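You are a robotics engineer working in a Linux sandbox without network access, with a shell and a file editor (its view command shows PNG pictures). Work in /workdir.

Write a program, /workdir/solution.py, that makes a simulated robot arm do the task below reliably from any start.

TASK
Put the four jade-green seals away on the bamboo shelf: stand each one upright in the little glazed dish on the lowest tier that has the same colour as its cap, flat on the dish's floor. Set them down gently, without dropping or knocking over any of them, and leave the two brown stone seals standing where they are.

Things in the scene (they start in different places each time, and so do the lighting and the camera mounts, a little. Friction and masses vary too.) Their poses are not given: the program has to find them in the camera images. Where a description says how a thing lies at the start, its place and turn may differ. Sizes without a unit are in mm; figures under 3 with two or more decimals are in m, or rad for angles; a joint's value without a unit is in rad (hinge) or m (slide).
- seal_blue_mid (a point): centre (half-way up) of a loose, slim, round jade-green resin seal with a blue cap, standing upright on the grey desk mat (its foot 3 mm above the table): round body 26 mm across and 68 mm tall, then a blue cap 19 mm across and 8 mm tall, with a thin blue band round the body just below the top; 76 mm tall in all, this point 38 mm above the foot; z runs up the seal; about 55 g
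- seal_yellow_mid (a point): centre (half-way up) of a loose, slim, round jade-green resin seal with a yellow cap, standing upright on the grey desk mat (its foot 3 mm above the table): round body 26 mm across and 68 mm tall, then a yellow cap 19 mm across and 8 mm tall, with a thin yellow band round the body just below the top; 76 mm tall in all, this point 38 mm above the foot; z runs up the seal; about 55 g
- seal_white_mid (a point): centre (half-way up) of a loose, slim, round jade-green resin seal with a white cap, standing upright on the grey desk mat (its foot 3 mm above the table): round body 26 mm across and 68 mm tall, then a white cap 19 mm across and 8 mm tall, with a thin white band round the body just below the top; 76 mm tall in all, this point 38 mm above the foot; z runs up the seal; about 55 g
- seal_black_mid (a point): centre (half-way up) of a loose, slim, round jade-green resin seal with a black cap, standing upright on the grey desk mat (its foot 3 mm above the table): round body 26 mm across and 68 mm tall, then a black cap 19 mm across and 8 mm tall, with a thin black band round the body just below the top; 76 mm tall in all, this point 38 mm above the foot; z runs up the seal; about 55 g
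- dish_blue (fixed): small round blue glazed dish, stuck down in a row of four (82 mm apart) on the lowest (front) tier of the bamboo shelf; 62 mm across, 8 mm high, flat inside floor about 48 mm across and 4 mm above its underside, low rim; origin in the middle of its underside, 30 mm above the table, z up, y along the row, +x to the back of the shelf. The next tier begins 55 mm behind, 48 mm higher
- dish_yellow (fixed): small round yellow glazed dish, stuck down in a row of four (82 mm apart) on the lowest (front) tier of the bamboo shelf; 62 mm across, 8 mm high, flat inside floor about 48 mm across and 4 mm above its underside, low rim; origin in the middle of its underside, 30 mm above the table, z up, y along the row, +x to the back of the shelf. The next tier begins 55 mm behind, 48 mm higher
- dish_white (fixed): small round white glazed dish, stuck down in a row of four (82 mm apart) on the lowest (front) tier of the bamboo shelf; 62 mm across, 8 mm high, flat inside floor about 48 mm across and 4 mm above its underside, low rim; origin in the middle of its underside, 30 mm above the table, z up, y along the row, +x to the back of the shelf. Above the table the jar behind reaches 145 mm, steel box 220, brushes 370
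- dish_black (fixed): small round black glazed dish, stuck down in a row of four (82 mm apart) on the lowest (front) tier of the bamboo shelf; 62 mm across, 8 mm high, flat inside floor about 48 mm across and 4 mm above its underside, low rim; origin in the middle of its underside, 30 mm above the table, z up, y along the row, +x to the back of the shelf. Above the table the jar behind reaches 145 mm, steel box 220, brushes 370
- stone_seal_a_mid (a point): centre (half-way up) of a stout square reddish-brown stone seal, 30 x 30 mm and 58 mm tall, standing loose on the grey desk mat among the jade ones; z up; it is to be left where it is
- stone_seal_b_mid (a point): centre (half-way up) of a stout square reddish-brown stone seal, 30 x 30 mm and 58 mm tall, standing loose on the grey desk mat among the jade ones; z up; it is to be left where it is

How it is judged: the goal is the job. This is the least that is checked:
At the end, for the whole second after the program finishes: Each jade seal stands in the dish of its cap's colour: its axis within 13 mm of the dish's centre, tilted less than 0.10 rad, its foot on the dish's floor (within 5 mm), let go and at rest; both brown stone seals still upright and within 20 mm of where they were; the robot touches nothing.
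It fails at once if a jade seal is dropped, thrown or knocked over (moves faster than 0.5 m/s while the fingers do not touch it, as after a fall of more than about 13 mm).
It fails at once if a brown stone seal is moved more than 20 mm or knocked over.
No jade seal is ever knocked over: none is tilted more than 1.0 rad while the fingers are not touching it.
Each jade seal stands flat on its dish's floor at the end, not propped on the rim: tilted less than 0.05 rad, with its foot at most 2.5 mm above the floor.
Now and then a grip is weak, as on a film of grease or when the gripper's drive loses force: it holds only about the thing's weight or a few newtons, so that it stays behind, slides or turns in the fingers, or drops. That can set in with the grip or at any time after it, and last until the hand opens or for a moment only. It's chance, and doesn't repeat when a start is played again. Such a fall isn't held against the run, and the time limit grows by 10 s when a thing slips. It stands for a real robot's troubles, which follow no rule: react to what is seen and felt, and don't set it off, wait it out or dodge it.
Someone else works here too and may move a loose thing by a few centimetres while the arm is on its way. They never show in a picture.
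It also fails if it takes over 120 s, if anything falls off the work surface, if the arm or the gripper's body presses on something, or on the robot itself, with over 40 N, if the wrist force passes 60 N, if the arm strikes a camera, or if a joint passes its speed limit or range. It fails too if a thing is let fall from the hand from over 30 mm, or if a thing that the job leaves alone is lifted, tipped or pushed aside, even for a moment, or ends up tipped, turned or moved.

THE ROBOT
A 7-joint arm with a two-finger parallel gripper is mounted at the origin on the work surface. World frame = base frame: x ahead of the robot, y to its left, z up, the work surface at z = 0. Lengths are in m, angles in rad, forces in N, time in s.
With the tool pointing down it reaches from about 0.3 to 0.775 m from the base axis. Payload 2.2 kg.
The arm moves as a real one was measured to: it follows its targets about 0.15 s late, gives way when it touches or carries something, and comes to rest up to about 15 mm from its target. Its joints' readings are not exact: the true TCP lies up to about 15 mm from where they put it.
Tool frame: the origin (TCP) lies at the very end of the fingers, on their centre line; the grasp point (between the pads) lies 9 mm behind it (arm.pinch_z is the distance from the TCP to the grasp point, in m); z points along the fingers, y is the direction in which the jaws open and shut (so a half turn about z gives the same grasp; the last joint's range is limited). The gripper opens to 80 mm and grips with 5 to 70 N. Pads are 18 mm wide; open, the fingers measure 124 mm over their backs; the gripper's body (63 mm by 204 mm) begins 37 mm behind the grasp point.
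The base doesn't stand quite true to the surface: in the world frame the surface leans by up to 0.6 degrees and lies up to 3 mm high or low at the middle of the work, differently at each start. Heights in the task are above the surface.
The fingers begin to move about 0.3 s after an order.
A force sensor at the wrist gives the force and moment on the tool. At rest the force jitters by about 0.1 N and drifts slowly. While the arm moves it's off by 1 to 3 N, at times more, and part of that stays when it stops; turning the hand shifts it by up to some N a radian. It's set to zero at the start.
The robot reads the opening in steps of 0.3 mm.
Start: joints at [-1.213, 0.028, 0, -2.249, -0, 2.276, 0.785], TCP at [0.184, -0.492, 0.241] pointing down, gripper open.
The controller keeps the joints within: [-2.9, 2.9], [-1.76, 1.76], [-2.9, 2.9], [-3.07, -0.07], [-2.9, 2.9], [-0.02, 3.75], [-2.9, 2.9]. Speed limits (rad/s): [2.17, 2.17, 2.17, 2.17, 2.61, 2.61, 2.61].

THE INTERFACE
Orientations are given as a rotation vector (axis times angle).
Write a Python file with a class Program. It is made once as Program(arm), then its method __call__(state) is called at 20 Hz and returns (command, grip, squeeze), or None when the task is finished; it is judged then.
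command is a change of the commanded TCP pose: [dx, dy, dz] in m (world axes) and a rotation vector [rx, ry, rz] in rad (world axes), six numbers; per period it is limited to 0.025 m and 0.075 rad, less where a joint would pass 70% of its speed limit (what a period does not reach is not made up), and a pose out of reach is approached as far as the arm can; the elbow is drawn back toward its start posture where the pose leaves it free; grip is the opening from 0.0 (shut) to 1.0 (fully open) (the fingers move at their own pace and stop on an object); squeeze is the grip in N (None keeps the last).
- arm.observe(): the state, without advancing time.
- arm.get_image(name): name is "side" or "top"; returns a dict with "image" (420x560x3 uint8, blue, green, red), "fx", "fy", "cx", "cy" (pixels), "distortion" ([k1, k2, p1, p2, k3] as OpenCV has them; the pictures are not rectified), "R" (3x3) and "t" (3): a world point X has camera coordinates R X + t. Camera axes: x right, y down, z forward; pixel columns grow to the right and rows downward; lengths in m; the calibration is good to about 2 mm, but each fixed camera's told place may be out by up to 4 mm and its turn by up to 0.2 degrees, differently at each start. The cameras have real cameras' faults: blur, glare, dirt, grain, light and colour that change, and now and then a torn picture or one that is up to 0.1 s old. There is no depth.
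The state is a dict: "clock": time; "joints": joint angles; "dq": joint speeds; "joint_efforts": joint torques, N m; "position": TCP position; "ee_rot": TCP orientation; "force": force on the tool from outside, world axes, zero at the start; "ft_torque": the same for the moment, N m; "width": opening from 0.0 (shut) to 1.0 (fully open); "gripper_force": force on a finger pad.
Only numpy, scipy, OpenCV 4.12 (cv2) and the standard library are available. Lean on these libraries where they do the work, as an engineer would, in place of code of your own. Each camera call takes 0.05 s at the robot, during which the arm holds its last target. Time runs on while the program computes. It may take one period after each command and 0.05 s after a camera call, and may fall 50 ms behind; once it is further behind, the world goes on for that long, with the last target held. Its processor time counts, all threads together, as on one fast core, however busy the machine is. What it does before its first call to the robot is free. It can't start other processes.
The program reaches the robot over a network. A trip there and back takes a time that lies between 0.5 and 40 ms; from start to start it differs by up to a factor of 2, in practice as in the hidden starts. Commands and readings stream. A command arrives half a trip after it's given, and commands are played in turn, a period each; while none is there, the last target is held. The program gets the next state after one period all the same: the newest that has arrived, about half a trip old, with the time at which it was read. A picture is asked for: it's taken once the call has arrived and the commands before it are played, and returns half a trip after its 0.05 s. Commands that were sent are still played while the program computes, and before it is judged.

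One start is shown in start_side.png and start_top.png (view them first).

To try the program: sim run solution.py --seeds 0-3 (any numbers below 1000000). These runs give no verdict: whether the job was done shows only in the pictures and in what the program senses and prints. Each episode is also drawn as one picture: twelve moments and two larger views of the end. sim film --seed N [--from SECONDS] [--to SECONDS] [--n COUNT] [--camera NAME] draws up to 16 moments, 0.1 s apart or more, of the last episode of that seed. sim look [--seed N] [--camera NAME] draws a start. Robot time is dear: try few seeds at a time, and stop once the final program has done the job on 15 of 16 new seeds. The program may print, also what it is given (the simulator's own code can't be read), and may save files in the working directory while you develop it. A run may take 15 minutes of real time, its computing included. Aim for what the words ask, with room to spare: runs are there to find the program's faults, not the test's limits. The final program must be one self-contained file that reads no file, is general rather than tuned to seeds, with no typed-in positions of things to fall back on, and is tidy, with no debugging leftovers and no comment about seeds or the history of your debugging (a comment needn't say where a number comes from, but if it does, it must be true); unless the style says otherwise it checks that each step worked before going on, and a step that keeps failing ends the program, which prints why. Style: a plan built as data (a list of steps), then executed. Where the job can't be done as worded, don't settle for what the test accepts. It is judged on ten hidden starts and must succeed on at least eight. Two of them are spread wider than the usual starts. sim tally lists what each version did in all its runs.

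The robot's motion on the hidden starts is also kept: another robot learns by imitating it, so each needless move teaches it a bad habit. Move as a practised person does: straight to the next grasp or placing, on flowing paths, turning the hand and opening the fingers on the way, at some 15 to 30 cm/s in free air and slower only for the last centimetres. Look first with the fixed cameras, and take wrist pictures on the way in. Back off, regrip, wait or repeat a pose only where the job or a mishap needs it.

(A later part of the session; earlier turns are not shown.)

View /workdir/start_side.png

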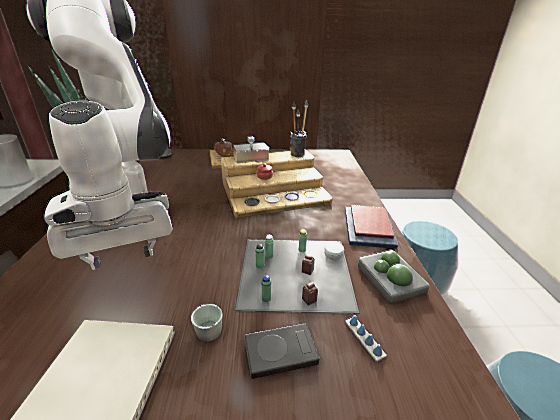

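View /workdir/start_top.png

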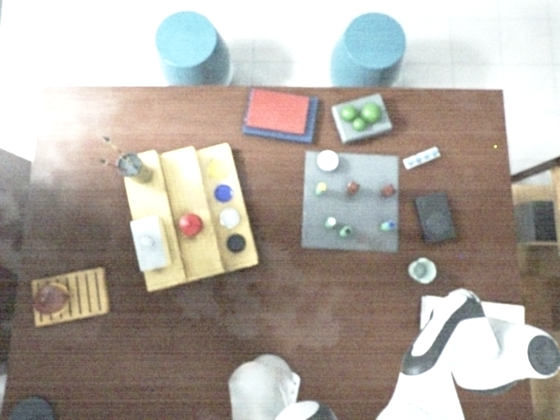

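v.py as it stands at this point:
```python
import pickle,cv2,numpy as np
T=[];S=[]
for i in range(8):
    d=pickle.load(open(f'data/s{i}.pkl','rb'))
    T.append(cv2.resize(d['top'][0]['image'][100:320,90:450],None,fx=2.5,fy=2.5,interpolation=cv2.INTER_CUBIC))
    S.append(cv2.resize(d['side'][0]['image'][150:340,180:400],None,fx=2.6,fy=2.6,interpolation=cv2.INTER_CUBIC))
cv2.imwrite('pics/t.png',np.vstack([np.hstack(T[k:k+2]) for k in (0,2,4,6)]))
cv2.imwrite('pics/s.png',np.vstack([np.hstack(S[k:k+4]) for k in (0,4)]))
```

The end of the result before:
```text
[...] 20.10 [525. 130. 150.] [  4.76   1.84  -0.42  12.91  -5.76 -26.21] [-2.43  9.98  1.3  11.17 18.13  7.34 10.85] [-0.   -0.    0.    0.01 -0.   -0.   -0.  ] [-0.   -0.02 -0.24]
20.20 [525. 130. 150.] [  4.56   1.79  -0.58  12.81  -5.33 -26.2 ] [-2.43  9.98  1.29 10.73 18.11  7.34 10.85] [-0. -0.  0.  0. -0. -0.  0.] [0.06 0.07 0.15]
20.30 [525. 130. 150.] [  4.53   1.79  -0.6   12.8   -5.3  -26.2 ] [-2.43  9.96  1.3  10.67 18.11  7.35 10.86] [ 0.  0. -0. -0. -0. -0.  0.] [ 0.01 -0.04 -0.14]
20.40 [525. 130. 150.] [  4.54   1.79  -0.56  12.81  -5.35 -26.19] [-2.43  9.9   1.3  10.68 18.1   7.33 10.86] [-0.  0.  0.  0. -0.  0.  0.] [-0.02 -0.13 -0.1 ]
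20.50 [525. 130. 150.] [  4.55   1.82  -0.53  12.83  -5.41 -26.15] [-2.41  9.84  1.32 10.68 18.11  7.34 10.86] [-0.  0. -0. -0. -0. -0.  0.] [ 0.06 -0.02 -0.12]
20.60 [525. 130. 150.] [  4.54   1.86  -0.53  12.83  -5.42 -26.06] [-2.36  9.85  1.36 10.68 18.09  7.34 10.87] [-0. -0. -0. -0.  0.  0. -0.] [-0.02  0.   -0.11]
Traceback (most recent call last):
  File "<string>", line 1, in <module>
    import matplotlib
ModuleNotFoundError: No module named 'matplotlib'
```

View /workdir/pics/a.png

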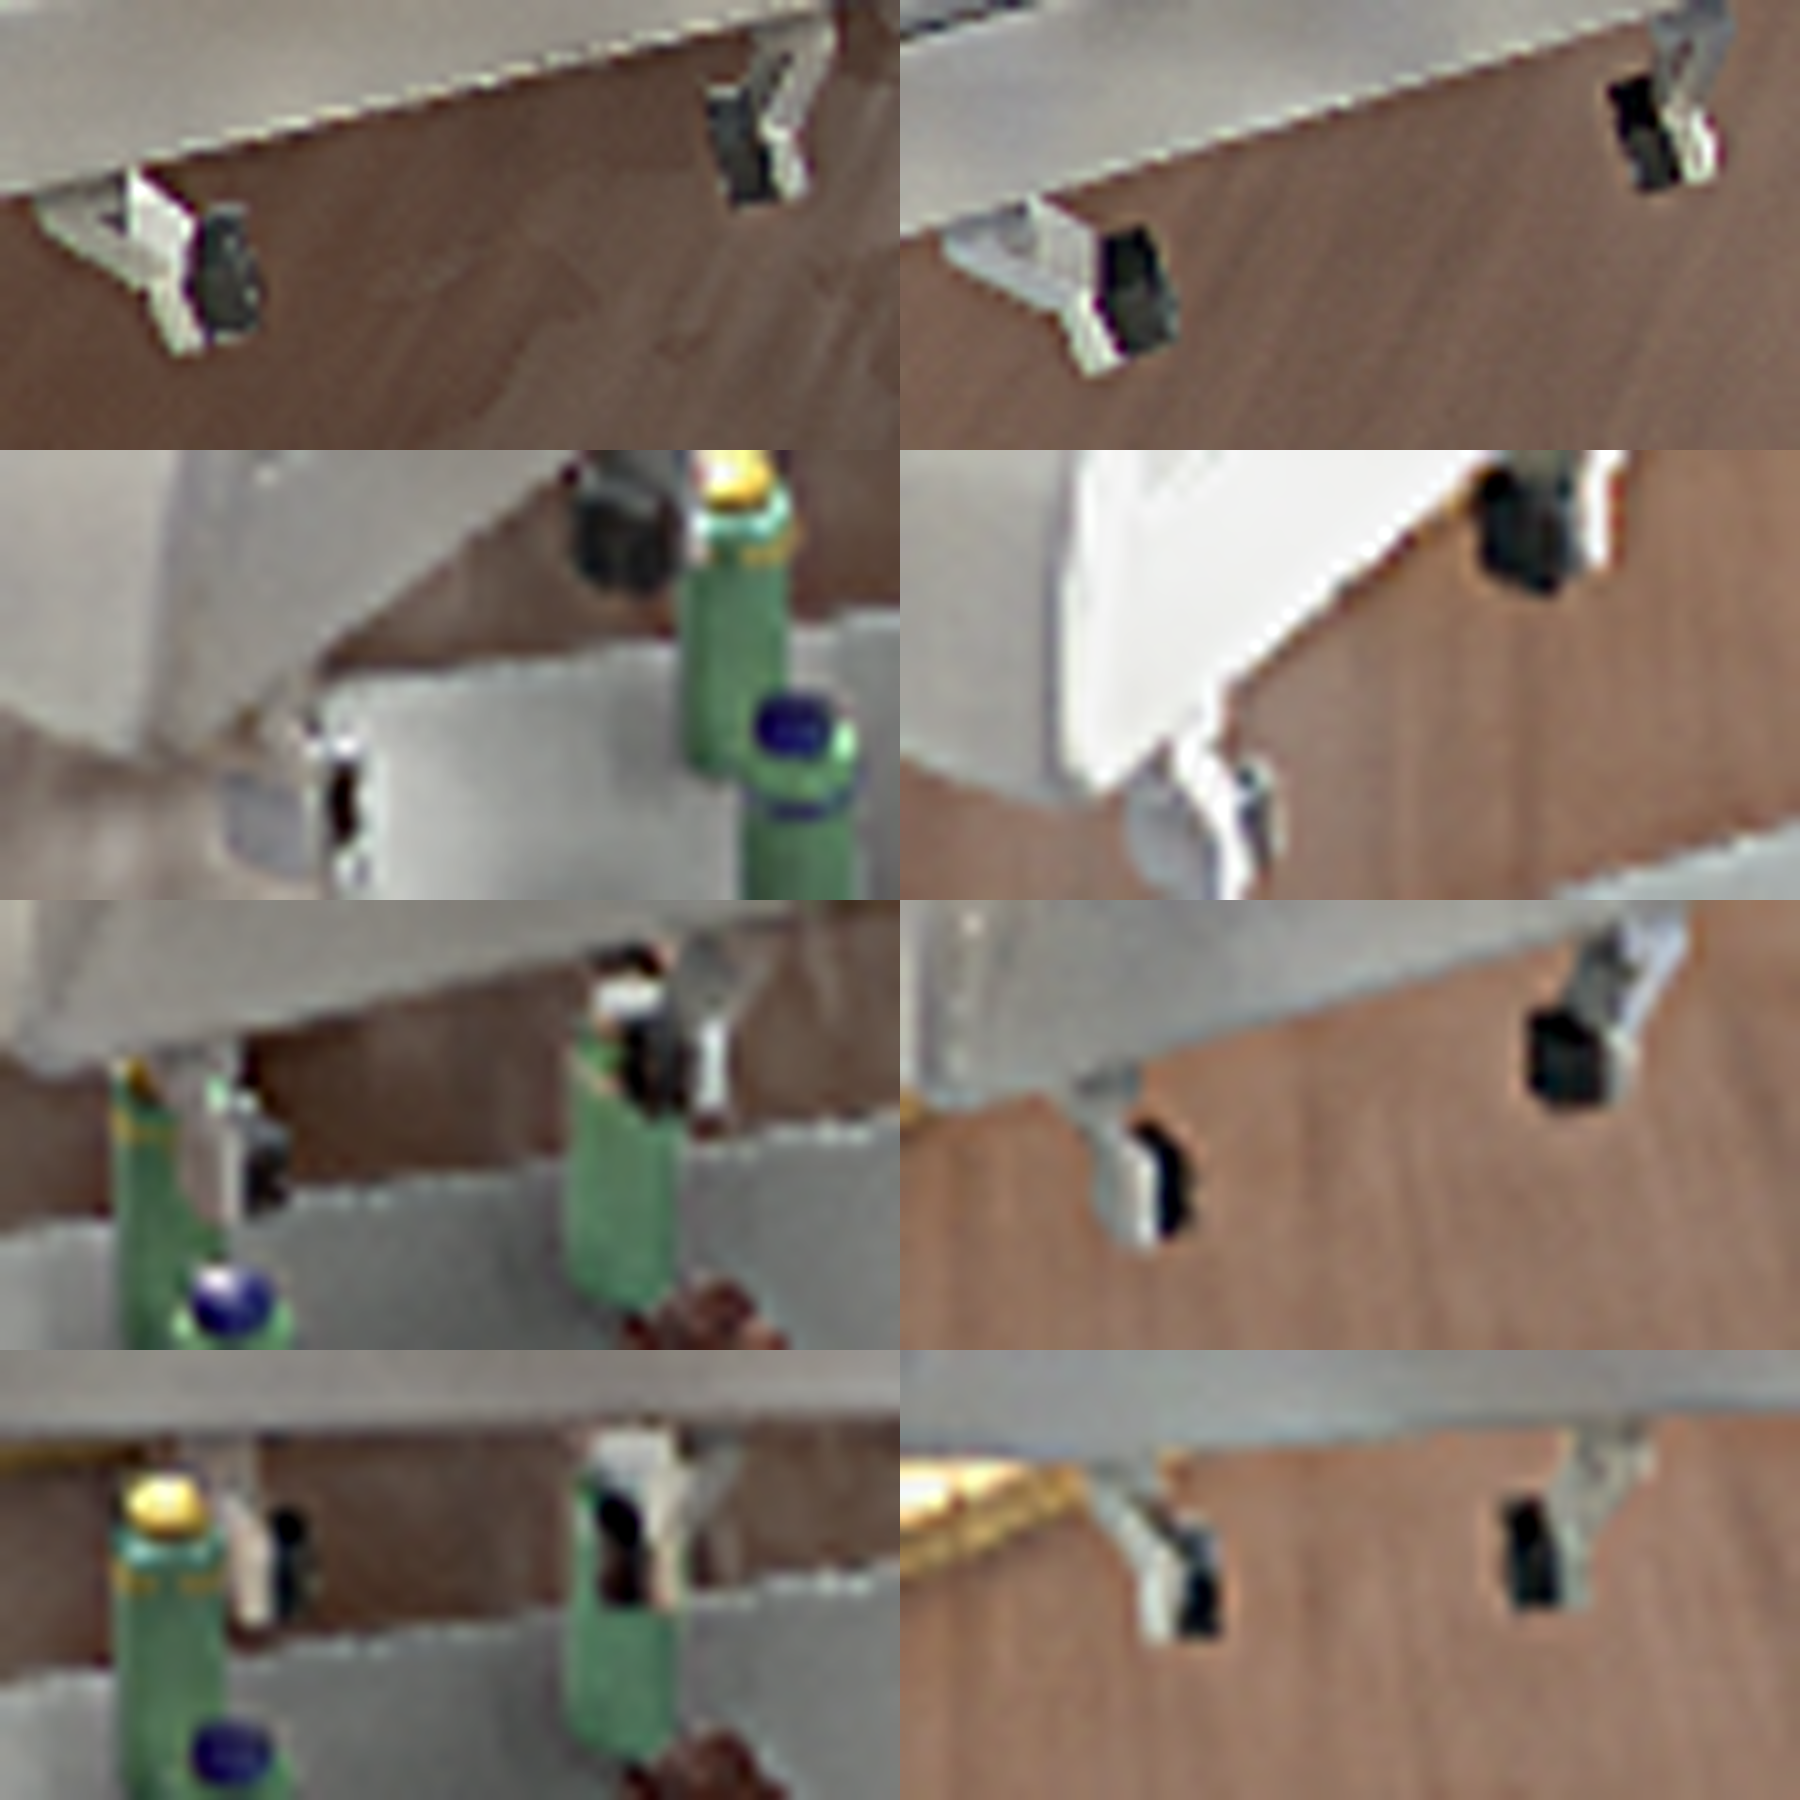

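```bash
cd /workdir; cat > part1.py <<'E'
"""Stand four jade seals in the shelf dishes that match their caps.

The two fixed cameras find the seals and the dishes. They also watch the hand (the dark disc on
the wrist from above, the finger pads and the held seal from the side), and one Kalman filter
turns all these sightings into the errors of the joint readings and camera mounts and the places
of the things. The job is a list of steps; each checks its result, and a mishap brings a new plan.
"""
from collections import namedtuple
from itertools import permutations, product

import cv2
import numpy as np
from scipy.ndimage import maximum_filter
from scipy.optimize import linear_sum_assignment
from scipy.spatial.transform import Rotation

cv2.setNumThreads(1)

# The things, in m. Heights are above the table unless they belong to a seal.
COLOURS = ("blue", "yellow", "white", "black")
MAT_TOP = 0.003
SEAL_RADIUS, BODY_HEIGHT, CAP_RADIUS, SEAL_HEIGHT = 0.013, 0.068, 0.0095, 0.076
STONE_RADIUS, STONE_HEIGHT = 0.021, 0.058
DISH_RADIUS, DISH_PITCH, DISH_BASE, DISH_FLOOR, DISH_RIM = 0.031, 0.082, 0.030, 0.034, 0.038

# The robot. The hand's frame has the tool's axes and its origin at the grasp point.
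LINKS = ((0, 0.333, 0), (0, 0, -1), (0, 0.316, 1), (0.0825, 0, 1), (-0.0825, 0.384, -1),
         (0, 0, 1), (0.088, 0, 1))  # modified DH: a, d, alpha in quarter turns
HAND_LENGTH = 0.2104  # from the last joint's frame to the grasp point
FULL_OPENING = 0.080
DISC_CENTRE, DISC_RADIUS = np.array([0.088, 0.080, 0.0]), 0.0315  # in the sixth joint's frame
UP = np.array([0.0, 0.0, 1.0])


# ------------------------------------------------------------------------------------ geometry

def joint_frames(q):
    """Poses (..., 4, 4) of the seven joints' frames and, last, of the hand."""
    frames, pose = [], np.eye(4)
    angles = [*np.moveaxis(q, -1, 0), np.full(q.shape[:-1], -np.pi / 4)]
    for (a, d, quarter), angle in zip(LINKS + ((0, HAND_LENGTH, 0),), angles):
        c, s = 1 - abs(quarter), quarter
        link = np.array([[1, 0, 0, a], [0, c, -s, -s * d], [0, s, c, c * d], [0, 0, 0, 1]])
        turn = np.tile(np.eye(4), q.shape[:-1] + (1, 1))
        turn[..., 0, 0] = turn[..., 1, 1] = np.cos(angle)
        turn[..., 1, 0], turn[..., 0, 1] = np.sin(angle), -np.sin(angle)
        pose = pose @ link @ turn
        frames.append(pose)
    return frames


def jacobian(q):
    """From joint speeds to the grasp point's velocity and the hand's angular velocity."""
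    frames = np.array(joint_frames(q))
    axes, levers = frames[:7, :3, 2], frames[7, :3, 3] - frames[:7, :3, 3]
    return np.hstack([np.cross(axes, levers), axes]).T


def carry_along(pose, points):
    """Points given in the frame `pose`, in the world."""
    return (pose[..., :3, :3] @ np.asarray(points)[..., None])[..., 0] + pose[..., :3, 3]


def heading(angle):
    return np.stack([np.cos(angle), np.sin(angle)], axis=-1)


def cylinder(foot, radius, low, high, axis=UP):
    """Points on the two rims of a cylinder."""
    across = np.linalg.svd(axis[None])[2][1:]
    rim = radius * heading(np.linspace(0, 2 * np.pi, 24, endpoint=False)) @ across
    return np.vstack([foot + rim + low * axis, foot + rim + high * axis])


def block(pose, *extents):
    """Corners of a box with the given x, y and z extents in the frame `pose`."""
    return carry_along(pose, list(product(*extents)))


# A shape is a list of (region, points): convex parts from back to front. Region 0 is the
# background, and HIDDEN marks parts whose pixels are left out of a match.
HIDDEN = 255


def seal_shape(foot, axis=UP):
    return [(1, cylinder(foot, SEAL_RADIUS, 0, BODY_HEIGHT, axis)),
            (2, cylinder(foot, CAP_RADIUS, BODY_HEIGHT, SEAL_HEIGHT, axis))]


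def stone_shape(foot):
    return [(1, cylinder(foot, 0.018, 0, 0.052))]


def finger_shape(hand, opening, eye):
    """The black pads and the pale fingers behind them, as seen from the point `eye`."""
    parts = []
    near = np.sign((eye - hand[:3, 3]) @ hand[:3, 1])
    for side in (-near, near):
        def box(y, z):
            return block(hand, (-0.009, 0.009), side * (opening / 2 + np.array(y)), z)
        pad, tip = box((0, 0.008), (-0.009, 0.009)), box((0.008, 0.014), (-0.009, 0.009))
        shank = np.vstack([box((0.007, 0.014), (-0.009,)), box((0.012, 0.026), (-0.037,))])
        faces_eye = side * (eye - pad.mean(0)) @ hand[:3, 1] < 0
        parts += [(2, tip), (2, shank), (1, pad)][::1 if faces_eye else -1]
    return parts + [(HIDDEN, hand_body(hand))]


def hand_body(hand):
    return np.vstack([block(hand, (-0.022, 0.022), (-0.102, 0.102), (-0.037,)),
                      block(hand, (-0.032, 0.032), (-0.104, 0.104), (-0.065, -0.16))])


def arm_parts(frames):
    """Generous convex hulls round the hand, the wrist and the arm."""
    shoulder, elbow, wrist, hand = (frames[i] for i in (1, 3, 5, 7))
    ball = np.vstack([np.eye(3), -np.eye(3), np.array(list(product((-1, 1), repeat=3))) / 3 ** 0.5])

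    def hull(radius, *centres):
        return np.vstack([centre + radius * ball for centre in centres])
    return [hand_body(hand),
            hull(0.055, carry_along(hand, (0, 0, -0.13)), carry_along(wrist, (0.088, 0.05, 0))),
            hull(0.065, *carry_along(wrist, [(0, 0, 0), (0, 0, -0.08), (0.08, 0, 0)])),
            hull(0.075, *carry_along(wrist, [(0, 0, 0), (0, 0, -0.07)]), elbow[:3, 3]),
            hull(0.1, elbow[:3, 3], shoulder[:3, 3])]


# -------------------------------------------------------------------------------------- vision

Match = namedtuple("Match", "shift fit means")  # pixels; share of variance explained; per region
GREEN, YELLOW, LIGHT = np.eye(3)


def features(image):
    """Logarithmic green-over-red, yellow-over-blue and brightness; shade hardly alters the hues."""
    blue, green, red = cv2.split(np.log(np.maximum(image, 0).astype(np.float32) + 16))
    return cv2.merge([green - red, (green + red) / 2 - blue, (blue + green + red) / 3])


class Picture:
    """A camera's picture with its calibration and the robot's state when it was taken."""
    ZOOM = 3

    def __init__(self, name, shot, state):
        self.name, self.state, self.image = name, state, shot["image"]
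        self.rotation = np.asarray(shot["R"])
        self.eye = -self.rotation.T @ np.asarray(shot["t"])
        self.lens = np.array([[shot["fx"], 0, shot["cx"]], [0, shot["fy"], shot["cy"]], [0, 0, 1]])
        self.distortion = np.asarray(shot["distortion"], float)
        self.mount_error = np.zeros(6)

    def project(self, points, mount_error=None):
        error = self.mount_error if mount_error is None else mount_error
        rays = points - self.eye - error[..., :3]
        rays = (rays + np.cross(error[..., 3:], rays)) @ self.rotation.T
        pixels = cv2.projectPoints(rays.reshape(-1, 3), np.zeros(3), np.zeros(3), self.lens,
                                   self.distortion)[0]
        return pixels.reshape(rays.shape[:-1] + (2,))

    def plan_view(self, corner, size, step, height):
        """Features on a level grid: column i and row j lie at corner + step * (i, j)."""
        to_rays = np.column_stack([step * np.eye(3)[:, :2],
                                   np.r_[corner, height] - self.eye - self.mount_error[:3]])
        turn = self.rotation @ Rotation.from_rotvec(self.mount_error[3:]).as_matrix()
        maps = cv2.initUndistortRectifyMap(self.lens, self.distortion, None,
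                                           np.linalg.inv(turn @ to_rays), size, cv2.CV_32FC1)
        return features(cv2.remap(self.image, *maps, cv2.INTER_LINEAR,
                                  borderMode=cv2.BORDER_REPLICATE))

    def draw(self, shape, corner, size):
        """The regions of a shape in a magnified window of the picture."""
        regions = np.zeros(size[::-1], np.uint8)
        for region, points in shape:
            pixels = (self.project(points) - corner + 0.5) * self.ZOOM - 0.5
            outline = cv2.convexHull(np.clip(np.round(pixels * 16), -1e6, 1e6).astype(np.int32))
            cv2.fillConvexPoly(regions, outline, region, shift=4)
        return regions

    def match(self, shape, weights, sign, reach, covers=(), rim=2.5):
        """Slide a shape up to `reach` pixels to where its regions explain the picture best.

        `weights` scales the features, region 1 must stand out from the background along `sign`,
        and pixels behind the convex parts `covers` don't count. None if too little is in view.
        """
        zoom, reach = self.ZOOM, np.broadcast_to(reach, 2).astype(int)
        pixels = self.project(np.vstack([points for region, points in shape if region != HIDDEN]))
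        corner = np.floor(pixels.min(0) - rim).astype(int)
        size = np.ceil(pixels.max(0) + rim).astype(int) - corner + 1
        low, high = corner - reach, corner + size + reach
        if (low < 0).any() or (high > self.image.shape[1::-1]).any():
            return None
        regions = self.draw(shape, corner, size * zoom)
        outside = ((regions == 0) | (regions == HIDDEN)).astype(np.uint8)
        regions[cv2.distanceTransform(outside, cv2.DIST_L2, 3) > rim * zoom] = HIDDEN
        seen = self.draw([(1, part) for part in covers], low, (high - low) * zoom) == 0
        seen = seen.astype(np.float32)
        patch = cv2.resize(features(self.image[low[1]:high[1], low[0]:high[0]]), None,
                           fx=zoom, fy=zoom, interpolation=cv2.INTER_LINEAR)
        level = patch.mean((0, 1))
        patch = (patch - level) * seen[..., None]
        weights = np.square(weights, dtype=np.float32)

        def totals(values, mask):
            return cv2.matchTemplate(values, mask.astype(np.float32), cv2.TM_CCORR)
        masks = [regions == k for k in range(max(k for k, _ in shape if k != HIDDEN) + 1)]
        counts = np.array([totals(seen, mask) for mask in masks]).clip(0) + 1
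        sums = np.array([[totals(c, mask) for c in cv2.split(patch)] for mask in masks])
        means = np.moveaxis(sums / counts[:, None], 1, -1)
        overall = np.moveaxis(sums.sum(0) / counts.sum(0), 0, -1)
        explained = (counts * ((means - overall) ** 2 @ weights)).sum(0)
        spread = totals(patch ** 2 @ weights, regions != HIDDEN)
        fit = explained / (spread - counts.sum(0) * (overall ** 2 @ weights) + 1e-3)
        fit *= (means[1] - means[0]) @ sign > 0
        fit *= (counts[0] > 0.35 * masks[0].sum()) & (counts[1] > 0.35 * masks[1].sum())
        row, column = np.unravel_index(fit.argmax(), fit.shape)
        if not (0 < row < fit.shape[0] - 1 and 0 < column < fit.shape[1] - 1):
            return None

        def summit(before, at, after):
            return (after - before) / (2 * (2 * at - before - after) + 1e-9)
        peak = np.array([column + summit(*fit[row, column - 1:column + 2]),
                         row + summit(*fit[row - 1:row + 2, column])])
        return Match(peak / zoom - reach, float(fit[row, column]), means[:, row, column] + level)


class PlanView:
    """The arm's working range as the top camera shows it at one height."""
    CORNER, SIZE, STEP = np.array([0.15, -0.6]), (240, 400), 0.003

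    def __init__(self, top, height):
        self.values = top.plan_view(self.CORNER, self.SIZE, self.STEP, height)

    def smoothed(self, radius):
        return cv2.GaussianBlur(self.values, None, radius / 2 / self.STEP)

    def at(self, values, places):
        cells = np.round((places - self.CORNER) / self.STEP).astype(int)
        cells = np.clip(cells, 0, np.array(self.SIZE) - 1)
        return values[cells[..., 1], cells[..., 0]]

    def spots(self, values, ring, count):
        """Places where `values` exceeds its surroundings at the distance `ring` on most sides."""
        steps = np.round(heading(np.arange(8) * np.pi / 4) * ring / self.STEP).astype(int)
        around = np.sort([np.roll(values, step, (0, 1)) for step in steps], axis=0)
        excess = values - around[-3:].mean(0)
        rows, columns = np.nonzero(excess == maximum_filter(excess, 13))
        best = np.argsort(-excess[rows, columns])[:count]
        return self.CORNER + self.STEP * np.column_stack([columns, rows])[best]


def find_dish_row(top):
    """The middle of the row, its direction as an angle, and the colours in that order."""
    view = PlanView(top, DISH_RIM)
    values = view.smoothed(0.014)
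    angles = np.radians(np.arange(-90, 90, 1.5))
    along, best = heading(angles), (-np.inf,)
    across = heading(angles + np.pi / 2)
    for blue, slot in product(view.spots(-values[..., 1], 0.042, 4), range(4)):
        places = blue + (np.arange(4) - slot)[:, None, None] * DISH_PITCH * along
        inside = view.at(values, places)
        shelf = np.median([view.at(values, places + 0.033 * (a * along + b * across))
                           for a, b in product((-1, 1), repeat=2)], axis=0)
        _, yellow, light = np.moveaxis(inside - np.median(shelf, axis=0), -1, 0)
        evenness = -np.abs(shelf - np.median(shelf, axis=0))[..., 1:].sum((0, 2))
        likeness = {"blue": -yellow, "yellow": yellow - np.abs(light),
                    "white": np.minimum(light, 0) * 2 - yellow,
                    "black": -light - np.abs(inside[..., 1])}
        for order in permutations(COLOURS):
            if order[slot] == "blue":
                score = evenness + sum(likeness[colour][i] for i, colour in enumerate(order))
                k = score.argmax()
                if score[k] > best[0]:
                    best = (score[k], places[:, k].mean(0), angles[k], order)
    return best[1:]


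def cap_likeness(match):
    """How much a matched seal's cap looks like each of COLOURS."""
    background, body, cap = match.means
    yellow, light = cap[1] - background[1], cap[2] - body[2]
    return np.array([-1.5 * yellow, 1.5 * yellow, light, -light])
E
cat > t1.py <<'E'
exec(open('part1.py').read())
import pickle,time
np.set_printoptions(precision=2,suppress=True,linewidth=170)
for i in range(8):
    d=pickle.load(open(f'data/s{i}.pkl','rb'))
    P={n:Picture(n,dict(d[n][0],image=np.median([s['image'] for s in d[n][:3]],0).astype(np.uint8)),d['st']) for n in('top','side')}
    t=time.time();c,a,o=find_dish_row(P['top']);print('seed',i,c,a,o,time.time()-t)
    for k in range(4):
        f=np.r_[c+(k-1.5)*DISH_PITCH*heading(a),0]
        sg={'blue':-YELLOW,'yellow':YELLOW,'white':-YELLOW,'black':-LIGHT}[o[k]]
        ms=[p.match([(1,cylinder(f,DISH_RADIUS,.034,DISH_RIM))],(1,1,.5),sg,5) for p in P.values()]
        print('  ',o[k],[m and (m.shift,round(m.fit,2)) for m in ms])
    v=PlanView(P['top'],.05);s=v.smoothed(.012)
    for xy in v.spots(np.minimum(s[...,0],s[...,0]/2+s[...,1]+.1),.028,7):
        t=time.time()
        ms=[p.match(seal_shape(np.r_[xy,.003]),(1,.4,.15),GREEN,5) for p in P.values()]
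        print('  seal',xy*1e3,[m and (m.shift,round(m.fit,2),round(float(m.means[1,0]-m.means[0,0]),2),cap_likeness(m)[1:3]) for m in ms],round(time.time()-t,3))
    for xy in v.spots(-s[...,0],.032,5):
        ms=[p.match(stone_shape(np.r_[xy,.003]),(1,.3,.4),-GREEN,5) for p in P.values()]
        print('  stone',xy*1e3,[m and (m.shift,round(m.fit,2),m.means[1]-m.means[0]) for m in ms])
E
python3 t1.py | sed 's/array//g'
```

```text
seed 0 [0.54 0.21] 0.23561944901923448 ('yellow', 'blue', 'black', 'white') 0.03993988037109375
   yellow [(([0.33, 0.57]), 0.64), (([-1.17, -1.25]), 0.1)]
   blue [(([-0.31,  0.02]), 0.65), (([-1.37, -0.86]), 0.59)]
   black [(([-0.63, -0.02]), 0.66), (([-1.14, -0.14]), 0.51)]
   white [(([-0.75, -0.23]), 0.77), (([-1.4 , -1.17]), 0.66)]
  seal [771.  87.] [(([3.35, 1.51]), 0.33, 0.0, ([-0.39,  0.18], dtype=float32)), None] 0.179
  seal [ 747. -129.] [None, (([-2.  , -0.63]), 0.16, 0.12, ([-0.43,  0.16], dtype=float32))] 0.185
  seal [ 864. -150.] [(([-3.74, -1.31]), 0.48, 0.16, ([-0.22,  0.04], dtype=float32)), None] 0.189
  seal [582. 222.] [(([-0.23, -0.71]), 0.49, 0.04, ([-0.19, -0.  ], dtype=float32)), (([-1.86,  0.89]), 0.17, 0.06, ([ 0.25, -0.18], dtype=float32))] 0.174
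  seal [ 501. -216.] [(([-0.6 ,  0.22]), 0.6, 0.05, ([ 0.03, -0.03], dtype=float32)), (([-0.51, -0.46]), 0.69, 0.23, ([ 0.02, -0.14], dtype=float32))] 0.183
  seal [747. -33.] [(([-0.5 , -0.48]), 0.28, 0.0, ([-0.37,  0.11], dtype=float32)), None] 0.177
  seal [ 771. -135.] [(([-4.72,  2.02]), 0.41, 0.12, ([-0.25,  0.06], dtype=float32)), None] 0.187
  stone [ 606. -192.] [(([ 0.96, -0.43]), 0.57, ([-0.14,  0.1 , -0.18], dtype=float32)), (([-0.41,  2.13]), 0.48, ([-0.29,  0.19, -0.56], dtype=float32))]
  stone [423. 327.] [(([-1.54, -3.88]), 0.34, ([-0.13,  0.  , -0.07], dtype=float32)), (([3.95, 3.61]), 0.13, ([-0.05,  0.08, -0.22], dtype=float32))]
  stone [576. -90.] [(([-0.28, -0.18]), 0.55, ([-0.13,  0.08, -0.18], dtype=float32)), (([-1.05,  0.41]), 0.53, ([-0.32,  0.18, -0.58], dtype=float32))]
  stone [717. -99.] [None, (([ 2.07, -4.31]), 0.14, ([-0.1 ,  0.13, -0.16], dtype=float32))]
  stone [306. 492.] [None, (([ 2.09, -1.69]), 0.16, ([-0.04,  0.06, -0.19], dtype=float32))]
seed 1 [0.53 0.23] 0.6021385919380436 ('white', 'yellow', 'blue', 'black') 0.02941298484802246
   white [(([-0.47, -0.75]), 0.72), (([1.57, 0.75]), 0.69)]
   yellow [(([-0.2 ,  0.44]), 0.59), (([1.58, 2.04]), 0.48)]
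   blue [(([-0.53,  0.06]), 0.65), (([1.42, 0.93]), 0.6)]
   black [(([-0.64,  0.66]), 0.62), (([1.69, 1.93]), 0.39)]
  seal [ 426. -348.] [(([ 2.47, -1.61]), 0.43, 0.06, ([0.36, 0.31], dtype=float32)), None] 0.119
  seal [ 528. -321.] [(([-0.37,  1.16]), 0.46, 0.08, ([ 0.03, -0.06], dtype=float32)), (([2.41, 3.86]), 0.64, 0.22, ([ 0.02, -0.18], dtype=float32))] 0.129
  seal [ 813. -255.] [(([ 1.76, -4.6 ]), 0.37, 0.1, ([-0.01,  0.31], dtype=float32)), (([-1.32,  2.17]), 0.26, 0.12, ([0.1 , 0.13], dtype=float32))] 0.176
  seal [ 813. -300.] [None, None] 0.172
  seal [ 729. -126.] [None, (([4.27, 2.05]), 0.18, 0.15, ([-0.51,  0.14], dtype=float32))] 0.161
  seal [ 852. -147.] [(([-4.44, -2.21]), 0.41, 0.13, ([-0.13,  0.07], dtype=float32)), None] 0.17
  seal [ 522. -153.] [(([ 1.2 , -2.26]), 0.58, 0.01, ([0.11, 0.42], dtype=float32)), (([3.07, 2.63]), 0.56, 0.25, ([-0.05,  0.47], dtype=float32))] 0.165
  stone [ 489. -207.] [(([0.17, 0.35]), 0.39, ([-0.14,  0.09, -0.22], dtype=float32)), (([2.01, 3.46]), 0.5, ([-0.32,  0.21, -0.51], dtype=float32))]
  stone [ 354. -159.] [(([ 1.05, -0.01]), 0.43, ([-0.13,  0.08, -0.18], dtype=float32)), (([1.01, 1.68]), 0.4, ([-0.25,  0.18, -0.37], dtype=float32))]
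  stone [492. 351.] [(([-4.43,  2.15]), 0.31, ([-0.2 ,  0.  , -0.17], dtype=float32)), None]
  stone [ 534. -159.] [(([ 1.7 , -2.91]), 0.25, ([-0.03,  0.02,  0.19], dtype=float32)), None]
  stone [786. -69.] [None, (([1.63, 1.03]), 0.16, ([-0.26,  0.22,  0.09], dtype=float32))]
seed 2 [0.52 0.23] 0.23561944901923448 ('white', 'yellow', 'blue', 'black') 0.05804038047790527
   white [(([0.59, 0.09]), 0.78), (([-1.17, -0.5 ]), 0.55)]
   yellow [(([-0.02,  0.41]), 0.63), (([-0.88,  0.54]), 0.25)]
   blue [(([-0.72,  0.37]), 0.65), (([-1.32, -0.63]), 0.49)]
   black [(([-1.54,  0.61]), 0.6), (([-1.41, -0.39]), 0.45)]
  seal [774.  84.] [(([0.87, 2.18]), 0.32, 0.01, ([-0.31,  0.06], dtype=float32)), None] 0.108
  seal [633. 264.] [(([-0.22, -0.02]), 0.36, 0.06, ([-0.24,  0.04], dtype=float32)), None] 0.11
  seal [ 816. -309.] [(([-1.98,  2.26]), 0.28, 0.04, ([ 0.22, -0.18], dtype=float32)), (([-0.84,  0.02]), 0.1, 0.0, ([ 0.18, -0.28], dtype=float32))] 0.117
  seal [ 774. -132.] [(([-4.26,  3.06]), 0.38, 0.12, ([-0.26,  0.06], dtype=float32)), None] 0.113
  seal [756.   6.] [None, (([ 3.28, -1.88]), 0.24, 0.11, ([0.04, 0.11], dtype=float32))] 0.109
  seal [ 855. -144.] [(([-1.65, -4.  ]), 0.46, 0.16, ([-0.24,  0.06], dtype=float32)), None] 0.115
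  seal [747. -57.] [(([-0.17,  0.85]), 0.3, 0.0, ([-0.33, -0.01], dtype=float32)), None] 0.109
  stone [435. 345.] [(([-0.51, -2.56]), 0.38, ([-0.13, -0.06, -0.01], dtype=float32)), (([3.85, 2.99]), 0.13, ([-0.05,  0.1 , -0.2 ], dtype=float32))]
  stone [ 582. -117.] [(([-0.35, -0.76]), 0.55, ([-0.15,  0.1 , -0.23], dtype=float32)), (([0.12, 1.58]), 0.48, ([-0.28,  0.16, -0.78], dtype=float32))]
  stone [ 453. -189.] [(([ 1.05, -0.79]), 0.55, ([-0.13,  0.09, -0.18], dtype=float32)), (([0.47, 2.96]), 0.45, ([-0.27,  0.16, -0.65], dtype=float32))]
  stone [285. 498.] [None, (([-0.55, -1.03]), 0.18, ([-0.04,  0.06, -0.18], dtype=float32))]
  stone [222. 477.] [(([ 1.31, -0.87]), 0.16, ([-0.03,  0.03, -0.24], dtype=float32)), None]
seed 3 [0.53 0.26] 0.49741883681838395 ('black', 'yellow', 'white', 'blue') 0.03147411346435547
   black [(([-2.12,  0.71]), 0.64), (([0.01, 0.95]), 0.24)]
   yellow [(([-1.32,  0.46]), 0.63), (([0.36, 1.75]), 0.27)]
   white [(([-0.77, -0.23]), 0.77), (([0.07, 0.22]), 0.51)]
   blue [(([-0.01, -0.63]), 0.64), (([0.6 , 0.91]), 0.61)]
  seal [768.  84.] [(([3.83, 2.18]), 0.3, 0.0, ([-0.35, -0.05], dtype=float32)), None] 0.112
  seal [ 744. -132.] [None, (([-2.13,  2.07]), 0.12, 0.06, ([-0.25,  0.15], dtype=float32))] 0.12
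  seal [ 849. -150.] [(([-2.96, -4.25]), 0.44, 0.17, ([-0.24,  0.05], dtype=float32)), None] 0.112
  seal [603. 585.] [None, None] 0.111
  seal [ 765. -138.] [(([-4.65,  0.74]), 0.4, 0.13, ([-0.25,  0.02], dtype=float32)), None] 0.117
  seal [750.   9.] [(([ 0.56, -0.48]), 0.3, 0.01, ([-0.35, -0.02], dtype=float32)), None] 0.107
  seal [741. -54.] [(([3.16, 0.18]), 0.28, 0.0, ([-0.36, -0.01], dtype=float32)), (([ 1.02, -3.56]), 0.1, 0.04, ([-0.19,  0.19], dtype=float32))] 0.108
  stone [510. 384.] [(([-1.13, -2.79]), 0.44, ([-0.17, -0.01, -0.07], dtype=float32)), None]
  stone [369. -30.] [(([0.3 , 0.24]), 0.62, ([-0.16,  0.11, -0.18], dtype=float32)), (([-0.21,  0.28]), 0.33, ([-0.18,  0.09, -0.55], dtype=float32))]
  stone [ 384. -126.] [(([ 0.21, -0.59]), 0.63, ([-0.14,  0.1 , -0.21], dtype=float32)), (([0.74, 4.26]), 0.29, ([-0.22,  0.11, -0.67], dtype=float32))]
  stone [474.   0.] [(([0.77, 0.02]), 0.33, ([-0.03,  0.18,  0.15], dtype=float32)), None]
  stone [264. 486.] [(([ 0.05, -0.83]), 0.15, ([-0.04,  0.03, -0.3 ], dtype=float32)), (([-4.76, -2.63]), 0.08, ([-0.04,  0.  , -0.07], dtype=float32))]
seed 4 [0.53 0.22] 0.23561944901923448 ('blue', 'white', 'yellow', 'black') 0.029102563858032227
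   blue [(([-0.1 ,  0.47]), 0.65), (([-0.47, -0.62]), 0.48)]
   white [(([-0.72,  0.82]), 0.78), (([-2.48, -1.67]), 0.19)]
   yellow [(([-1.07,  1.17]), 0.61), (([-1.12, -0.05]), 0.26)]
   black [(([-1.6 ,  1.22]), 0.6), (([-1.14, -0.21]), 0.22)]
  seal [765.  81.] [(([1.93, 2.17]), 0.34, 0.0, ([-0.34,  0.01], dtype=float32)), None] 0.101
  seal [ 384. -333.] [(([ 4.51, -0.41]), 0.55, 0.06, ([0.02, 0.42], dtype=float32)), (([0.91, 2.71]), 0.35, 0.24, ([-0.02,  0.57], dtype=float32))] 0.111
  seal [642. 249.] [(([-1.45, -1.07]), 0.41, 0.06, ([-0.25,  0.01], dtype=float32)), None] 0.109
  seal [ 474. -114.] [(([-0.66, -0.13]), 0.62, 0.05, ([ 0.04, -0.1 ], dtype=float32)), (([ 1.1 , -2.62]), 0.33, 0.27, ([0.07, 0.37], dtype=float32))] 0.11
  seal [ 693. -525.] [(([-2.49, -1.28]), 0.38, 0.1, ([-0.15, -0.21], dtype=float32)), (([ 0.03, -2.04]), 0.09, 0.08, ([ 0.23, -0.11], dtype=float32))] 0.129
  seal [ 843. -147.] [(([-2.2 , -4.26]), 0.45, 0.16, ([-0.25,  0.05], dtype=float32)), None] 0.119
  seal [ 666. -438.] [None, None] 0.133
  stone [540. 357.] [(([-1.07, -2.55]), 0.43, ([-0.16, -0.03, -0.06], dtype=float32)), None]
  stone [ 360. -144.] [(([ 0.7 , -0.14]), 0.64, ([-0.15,  0.1 , -0.16], dtype=float32)), (([ 0.31, -0.46]), 0.12, ([-0.19,  0.04, -0.51], dtype=float32))]
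  stone [ 486. -333.] [(([ 1.37, -0.16]), 0.57, ([-0.14,  0.09, -0.2 ], dtype=float32)), (([1.  , 2.86]), 0.21, ([-0.28,  0.22, -0.81], dtype=float32))]
  stone [291. 495.] [(([-0.64, -4.27]), 0.14, ([-0.04,  0.04, -0.3 ], dtype=float32)), (([1.22, 0.68]), 0.1, ([-0.05,  0.12, -0.23], dtype=float32))]
  stone [ 867. -180.] [None, None]
seed 5 [0.56 0.18] 0.2617993877991494 ('blue', 'yellow', 'black', 'white') 0.028431177139282227
   blue [(([-0.48, -0.19]), 0.65), (([ 0.21, -1.24]), 0.57)]
   yellow [(([-2.65,  0.4 ]), 0.37), (([0.83, 0.07]), 0.14)]
   black [(([-4.1 ,  1.18]), 0.62), (([-0.14, -1.69]), 0.17)]
   white [None, (([-2.33, -3.24]), 0.22)]
  seal [ 534. -264.] [(([ 1.2 , -2.05]), 0.49, 0.03, ([0.35, 0.21], dtype=float32)), (([2.42, 1.61]), 0.39, 0.29, ([0.51, 0.35], dtype=float32))] 0.185
  seal [ 807. -303.] [None, None] 0.2
  seal [420. -54.] [(([-1.12,  1.12]), 0.37, 0.0, ([0.17, 0.25], dtype=float32)), (([-0.26,  0.32]), 0.55, 0.38, ([-0.33,  0.43], dtype=float32))] 0.18
  seal [ 729. -132.] [None, None] 0.188
  seal [525. -45.] [(([1.88, 1.17]), 0.59, 0.04, ([ 0.  , -0.12], dtype=float32)), (([0.77, 0.52]), 0.61, 0.35, ([-0.08, -0.21], dtype=float32))] 0.176
  seal [ 756. -141.] [None, None] 0.186
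  seal [ 795. -147.] [None, None] 0.188
  stone [ 537. -162.] [(([ 0.95, -1.03]), 0.47, ([-0.15,  0.1 , -0.21], dtype=float32)), (([1.54, 2.75]), 0.38, ([-0.32,  0.21, -0.75], dtype=float32))]
  stone [549. 324.] [(([-1.15, -1.07]), 0.41, ([-0.2 ,  0.03, -0.07], dtype=float32)), (([-4.6 ,  3.64]), 0.09, ([-0.06,  0.1 , -0.17], dtype=float32))]
  stone [ 423. -165.] [(([ 1.21, -0.29]), 0.45, ([-0.14,  0.08, -0.16], dtype=float32)), (([0.65, 2.06]), 0.49, ([-0.34,  0.26, -0.7 ], dtype=float32))]
  stone [423. -57.] [(([-0.12, -1.92]), 0.34, ([-0.05,  0.07,  0.2 ], dtype=float32)), None]
  stone [615. -69.] [(([-3.71, -2.82]), 0.3, ([-0.05,  0.06,  0.11], dtype=float32)), (([-4.8, -4.1]), 0.01, ([-0.  , -0.  ,  0.06], dtype=float32))]
seed 6 [0.49 0.3 ] 0.44505895925855404 ('white', 'blue', 'black', 'yellow') 0.03361344337463379
   white [(([-1.7 ,  0.49]), 0.58), (([ 0.72, -2.04]), 0.55)]
   blue [(([-0.67, -0.43]), 0.63), (([ 0.86, -1.13]), 0.7)]
   black [(([ 0.41, -0.44]), 0.5), (([ 1.45, -0.15]), 0.48)]
   yellow [(([ 3.1 , -1.88]), 0.28), (([2.22, 0.36]), 0.4)]
  seal [765.  81.] [(([1.36, 1.71]), 0.34, 0.02, ([-0.38,  0.05], dtype=float32)), None] 0.134
  seal [ 597. -318.] [(([ 2.94, -2.21]), 0.56, 0.07, ([0.04, 0.28], dtype=float32)), (([3.9 , 1.29]), 0.61, 0.2, ([0.06, 0.81], dtype=float32))] 0.14
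  seal [ 525. -165.] [(([-0.2 , -0.01]), 0.51, 0.06, ([ 0.05, -0.03], dtype=float32)), (([ 2.23, -0.63]), 0.59, 0.37, ([-0.08, -0.14], dtype=float32))] 0.11
  seal [ 702. -531.] [(([-4.5 , -0.29]), 0.47, 0.12, ([-0.22, -0.07], dtype=float32)), (([-4.72, -3.3 ]), 0.13, 0.1, ([ 0.22, -0.18], dtype=float32))] 0.131
  seal [ 858. -147.] [(([-1.94, -2.53]), 0.45, 0.17, ([-0.23,  0.06], dtype=float32)), None] 0.114
  seal [741. -57.] [(([-0.5 ,  0.51]), 0.29, 0.0, ([-0.33,  0.01], dtype=float32)), None] 0.107
  seal [534. 306.] [(([-1.83,  0.54]), 0.35, 0.07, ([-0.23, -0.08], dtype=float32)), (([ 3.69, -0.63]), 0.14, 0.06, ([ 0.24, -0.26], dtype=float32))] 0.109
  stone [ 453. -216.] [(([ 1.55, -1.3 ]), 0.51, ([-0.16,  0.11, -0.19], dtype=float32)), (([ 1.17, -0.74]), 0.41, ([-0.28,  0.19, -0.71], dtype=float32))]
  stone [ 552. -108.] [(([ 1.03, -0.54]), 0.5, ([-0.16,  0.11, -0.16], dtype=float32)), (([4.22, 0.48]), 0.21, ([-0.19,  0.08, -0.42], dtype=float32))]
  stone [435. 426.] [(([-2.96,  0.74]), 0.29, ([-0.18,  0.03, -0.1 ], dtype=float32)), None]
  stone [237. 594.] [None, (([0.42, 2.38]), 0.28, ([-0.07,  0.16, -0.43], dtype=float32))]
  stone [420. 189.] [(([ 0.4, -0.4]), 0.19, ([-0.06,  0.03, -0.35], dtype=float32)), None]
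seed 7 [0.53 0.18] 0.3141592653589793 ('black', 'white', 'yellow', 'blue') 0.030009031295776367
   black [(([0.44, 0.07]), 0.61), (([-0.58,  0.18]), 0.17)]
   white [(([ 0.06, -0.14]), 0.74), (([-0.59, -1.28]), 0.6)]
   yellow [(([-0.32,  0.41]), 0.64), (([-0.64, -0.29]), 0.47)]
   blue [(([-0.44, -0.13]), 0.65), (([-0.53, -1.14]), 0.65)]
  seal [645. 594.] [(([-3.89, -2.76]), 0.47, 0.1, ([-0.06, -0.25], dtype=float32)), None] 0.122
  seal [768.  78.] [(([0.37, 1.85]), 0.34, 0.01, ([-0.46,  0.19], dtype=float32)), None] 0.122
  seal [717. 594.] [(([4.38, 2.56]), 0.48, 0.06, ([-0.31,  0.26], dtype=float32)), (([ 1.  , -4.48]), 0.16, 0.0, ([-0.16,  0.58], dtype=float32))] 0.113
  seal [ 669. -441.] [None, None] 0.121
  seal [ 696. -525.] [(([-3.17, -1.28]), 0.4, 0.13, ([-0.23, -0.08], dtype=float32)), (([-3.06,  1.14]), 0.16, 0.11, ([ 0.22, -0.23], dtype=float32))] 0.122
  seal [ 864. -147.] [(([-2.61,  0.83]), 0.5, 0.18, ([-0.26,  0.03], dtype=float32)), None] 0.109
  seal [408. 141.] [(([-0.13,  0.31]), 0.59, 0.05, ([-0.22,  0.03], dtype=float32)), None] 0.097
  stone [411. 267.] [(([-0.32, -2.13]), 0.37, ([-0.13, -0.03, -0.01], dtype=float32)), (([2.33, 3.28]), 0.07, ([-0.05,  0.06, -0.14], dtype=float32))]
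  stone [ 498. -171.] [(([ 0.44, -0.24]), 0.6, ([-0.16,  0.11, -0.18], dtype=float32)), (([ 0.27, -1.03]), 0.31, ([-0.23,  0.14, -0.48], dtype=float32))]
  stone [420. -66.] [(([-0.36, -0.25]), 0.63, ([-0.15,  0.1 , -0.14], dtype=float32)), (([-0.28,  0.44]), 0.43, ([-0.21,  0.11, -0.72], dtype=float32))]
  stone [678. 573.] [(([-4.5 , -0.58]), 0.42, ([-0.09,  0.09, -0.25], dtype=float32)), (([-4.11,  1.37]), 0.18, ([-0.04,  0.07, -0.18], dtype=float32))]
  stone [579.  -9.] [(([-0.73, -3.02]), 0.29, ([-0.07,  0.09, -0.12], dtype=float32)), (([ 0.63, -0.22]), 0.07, ([-0.03,  0.03, -0.08], dtype=float32))]
```

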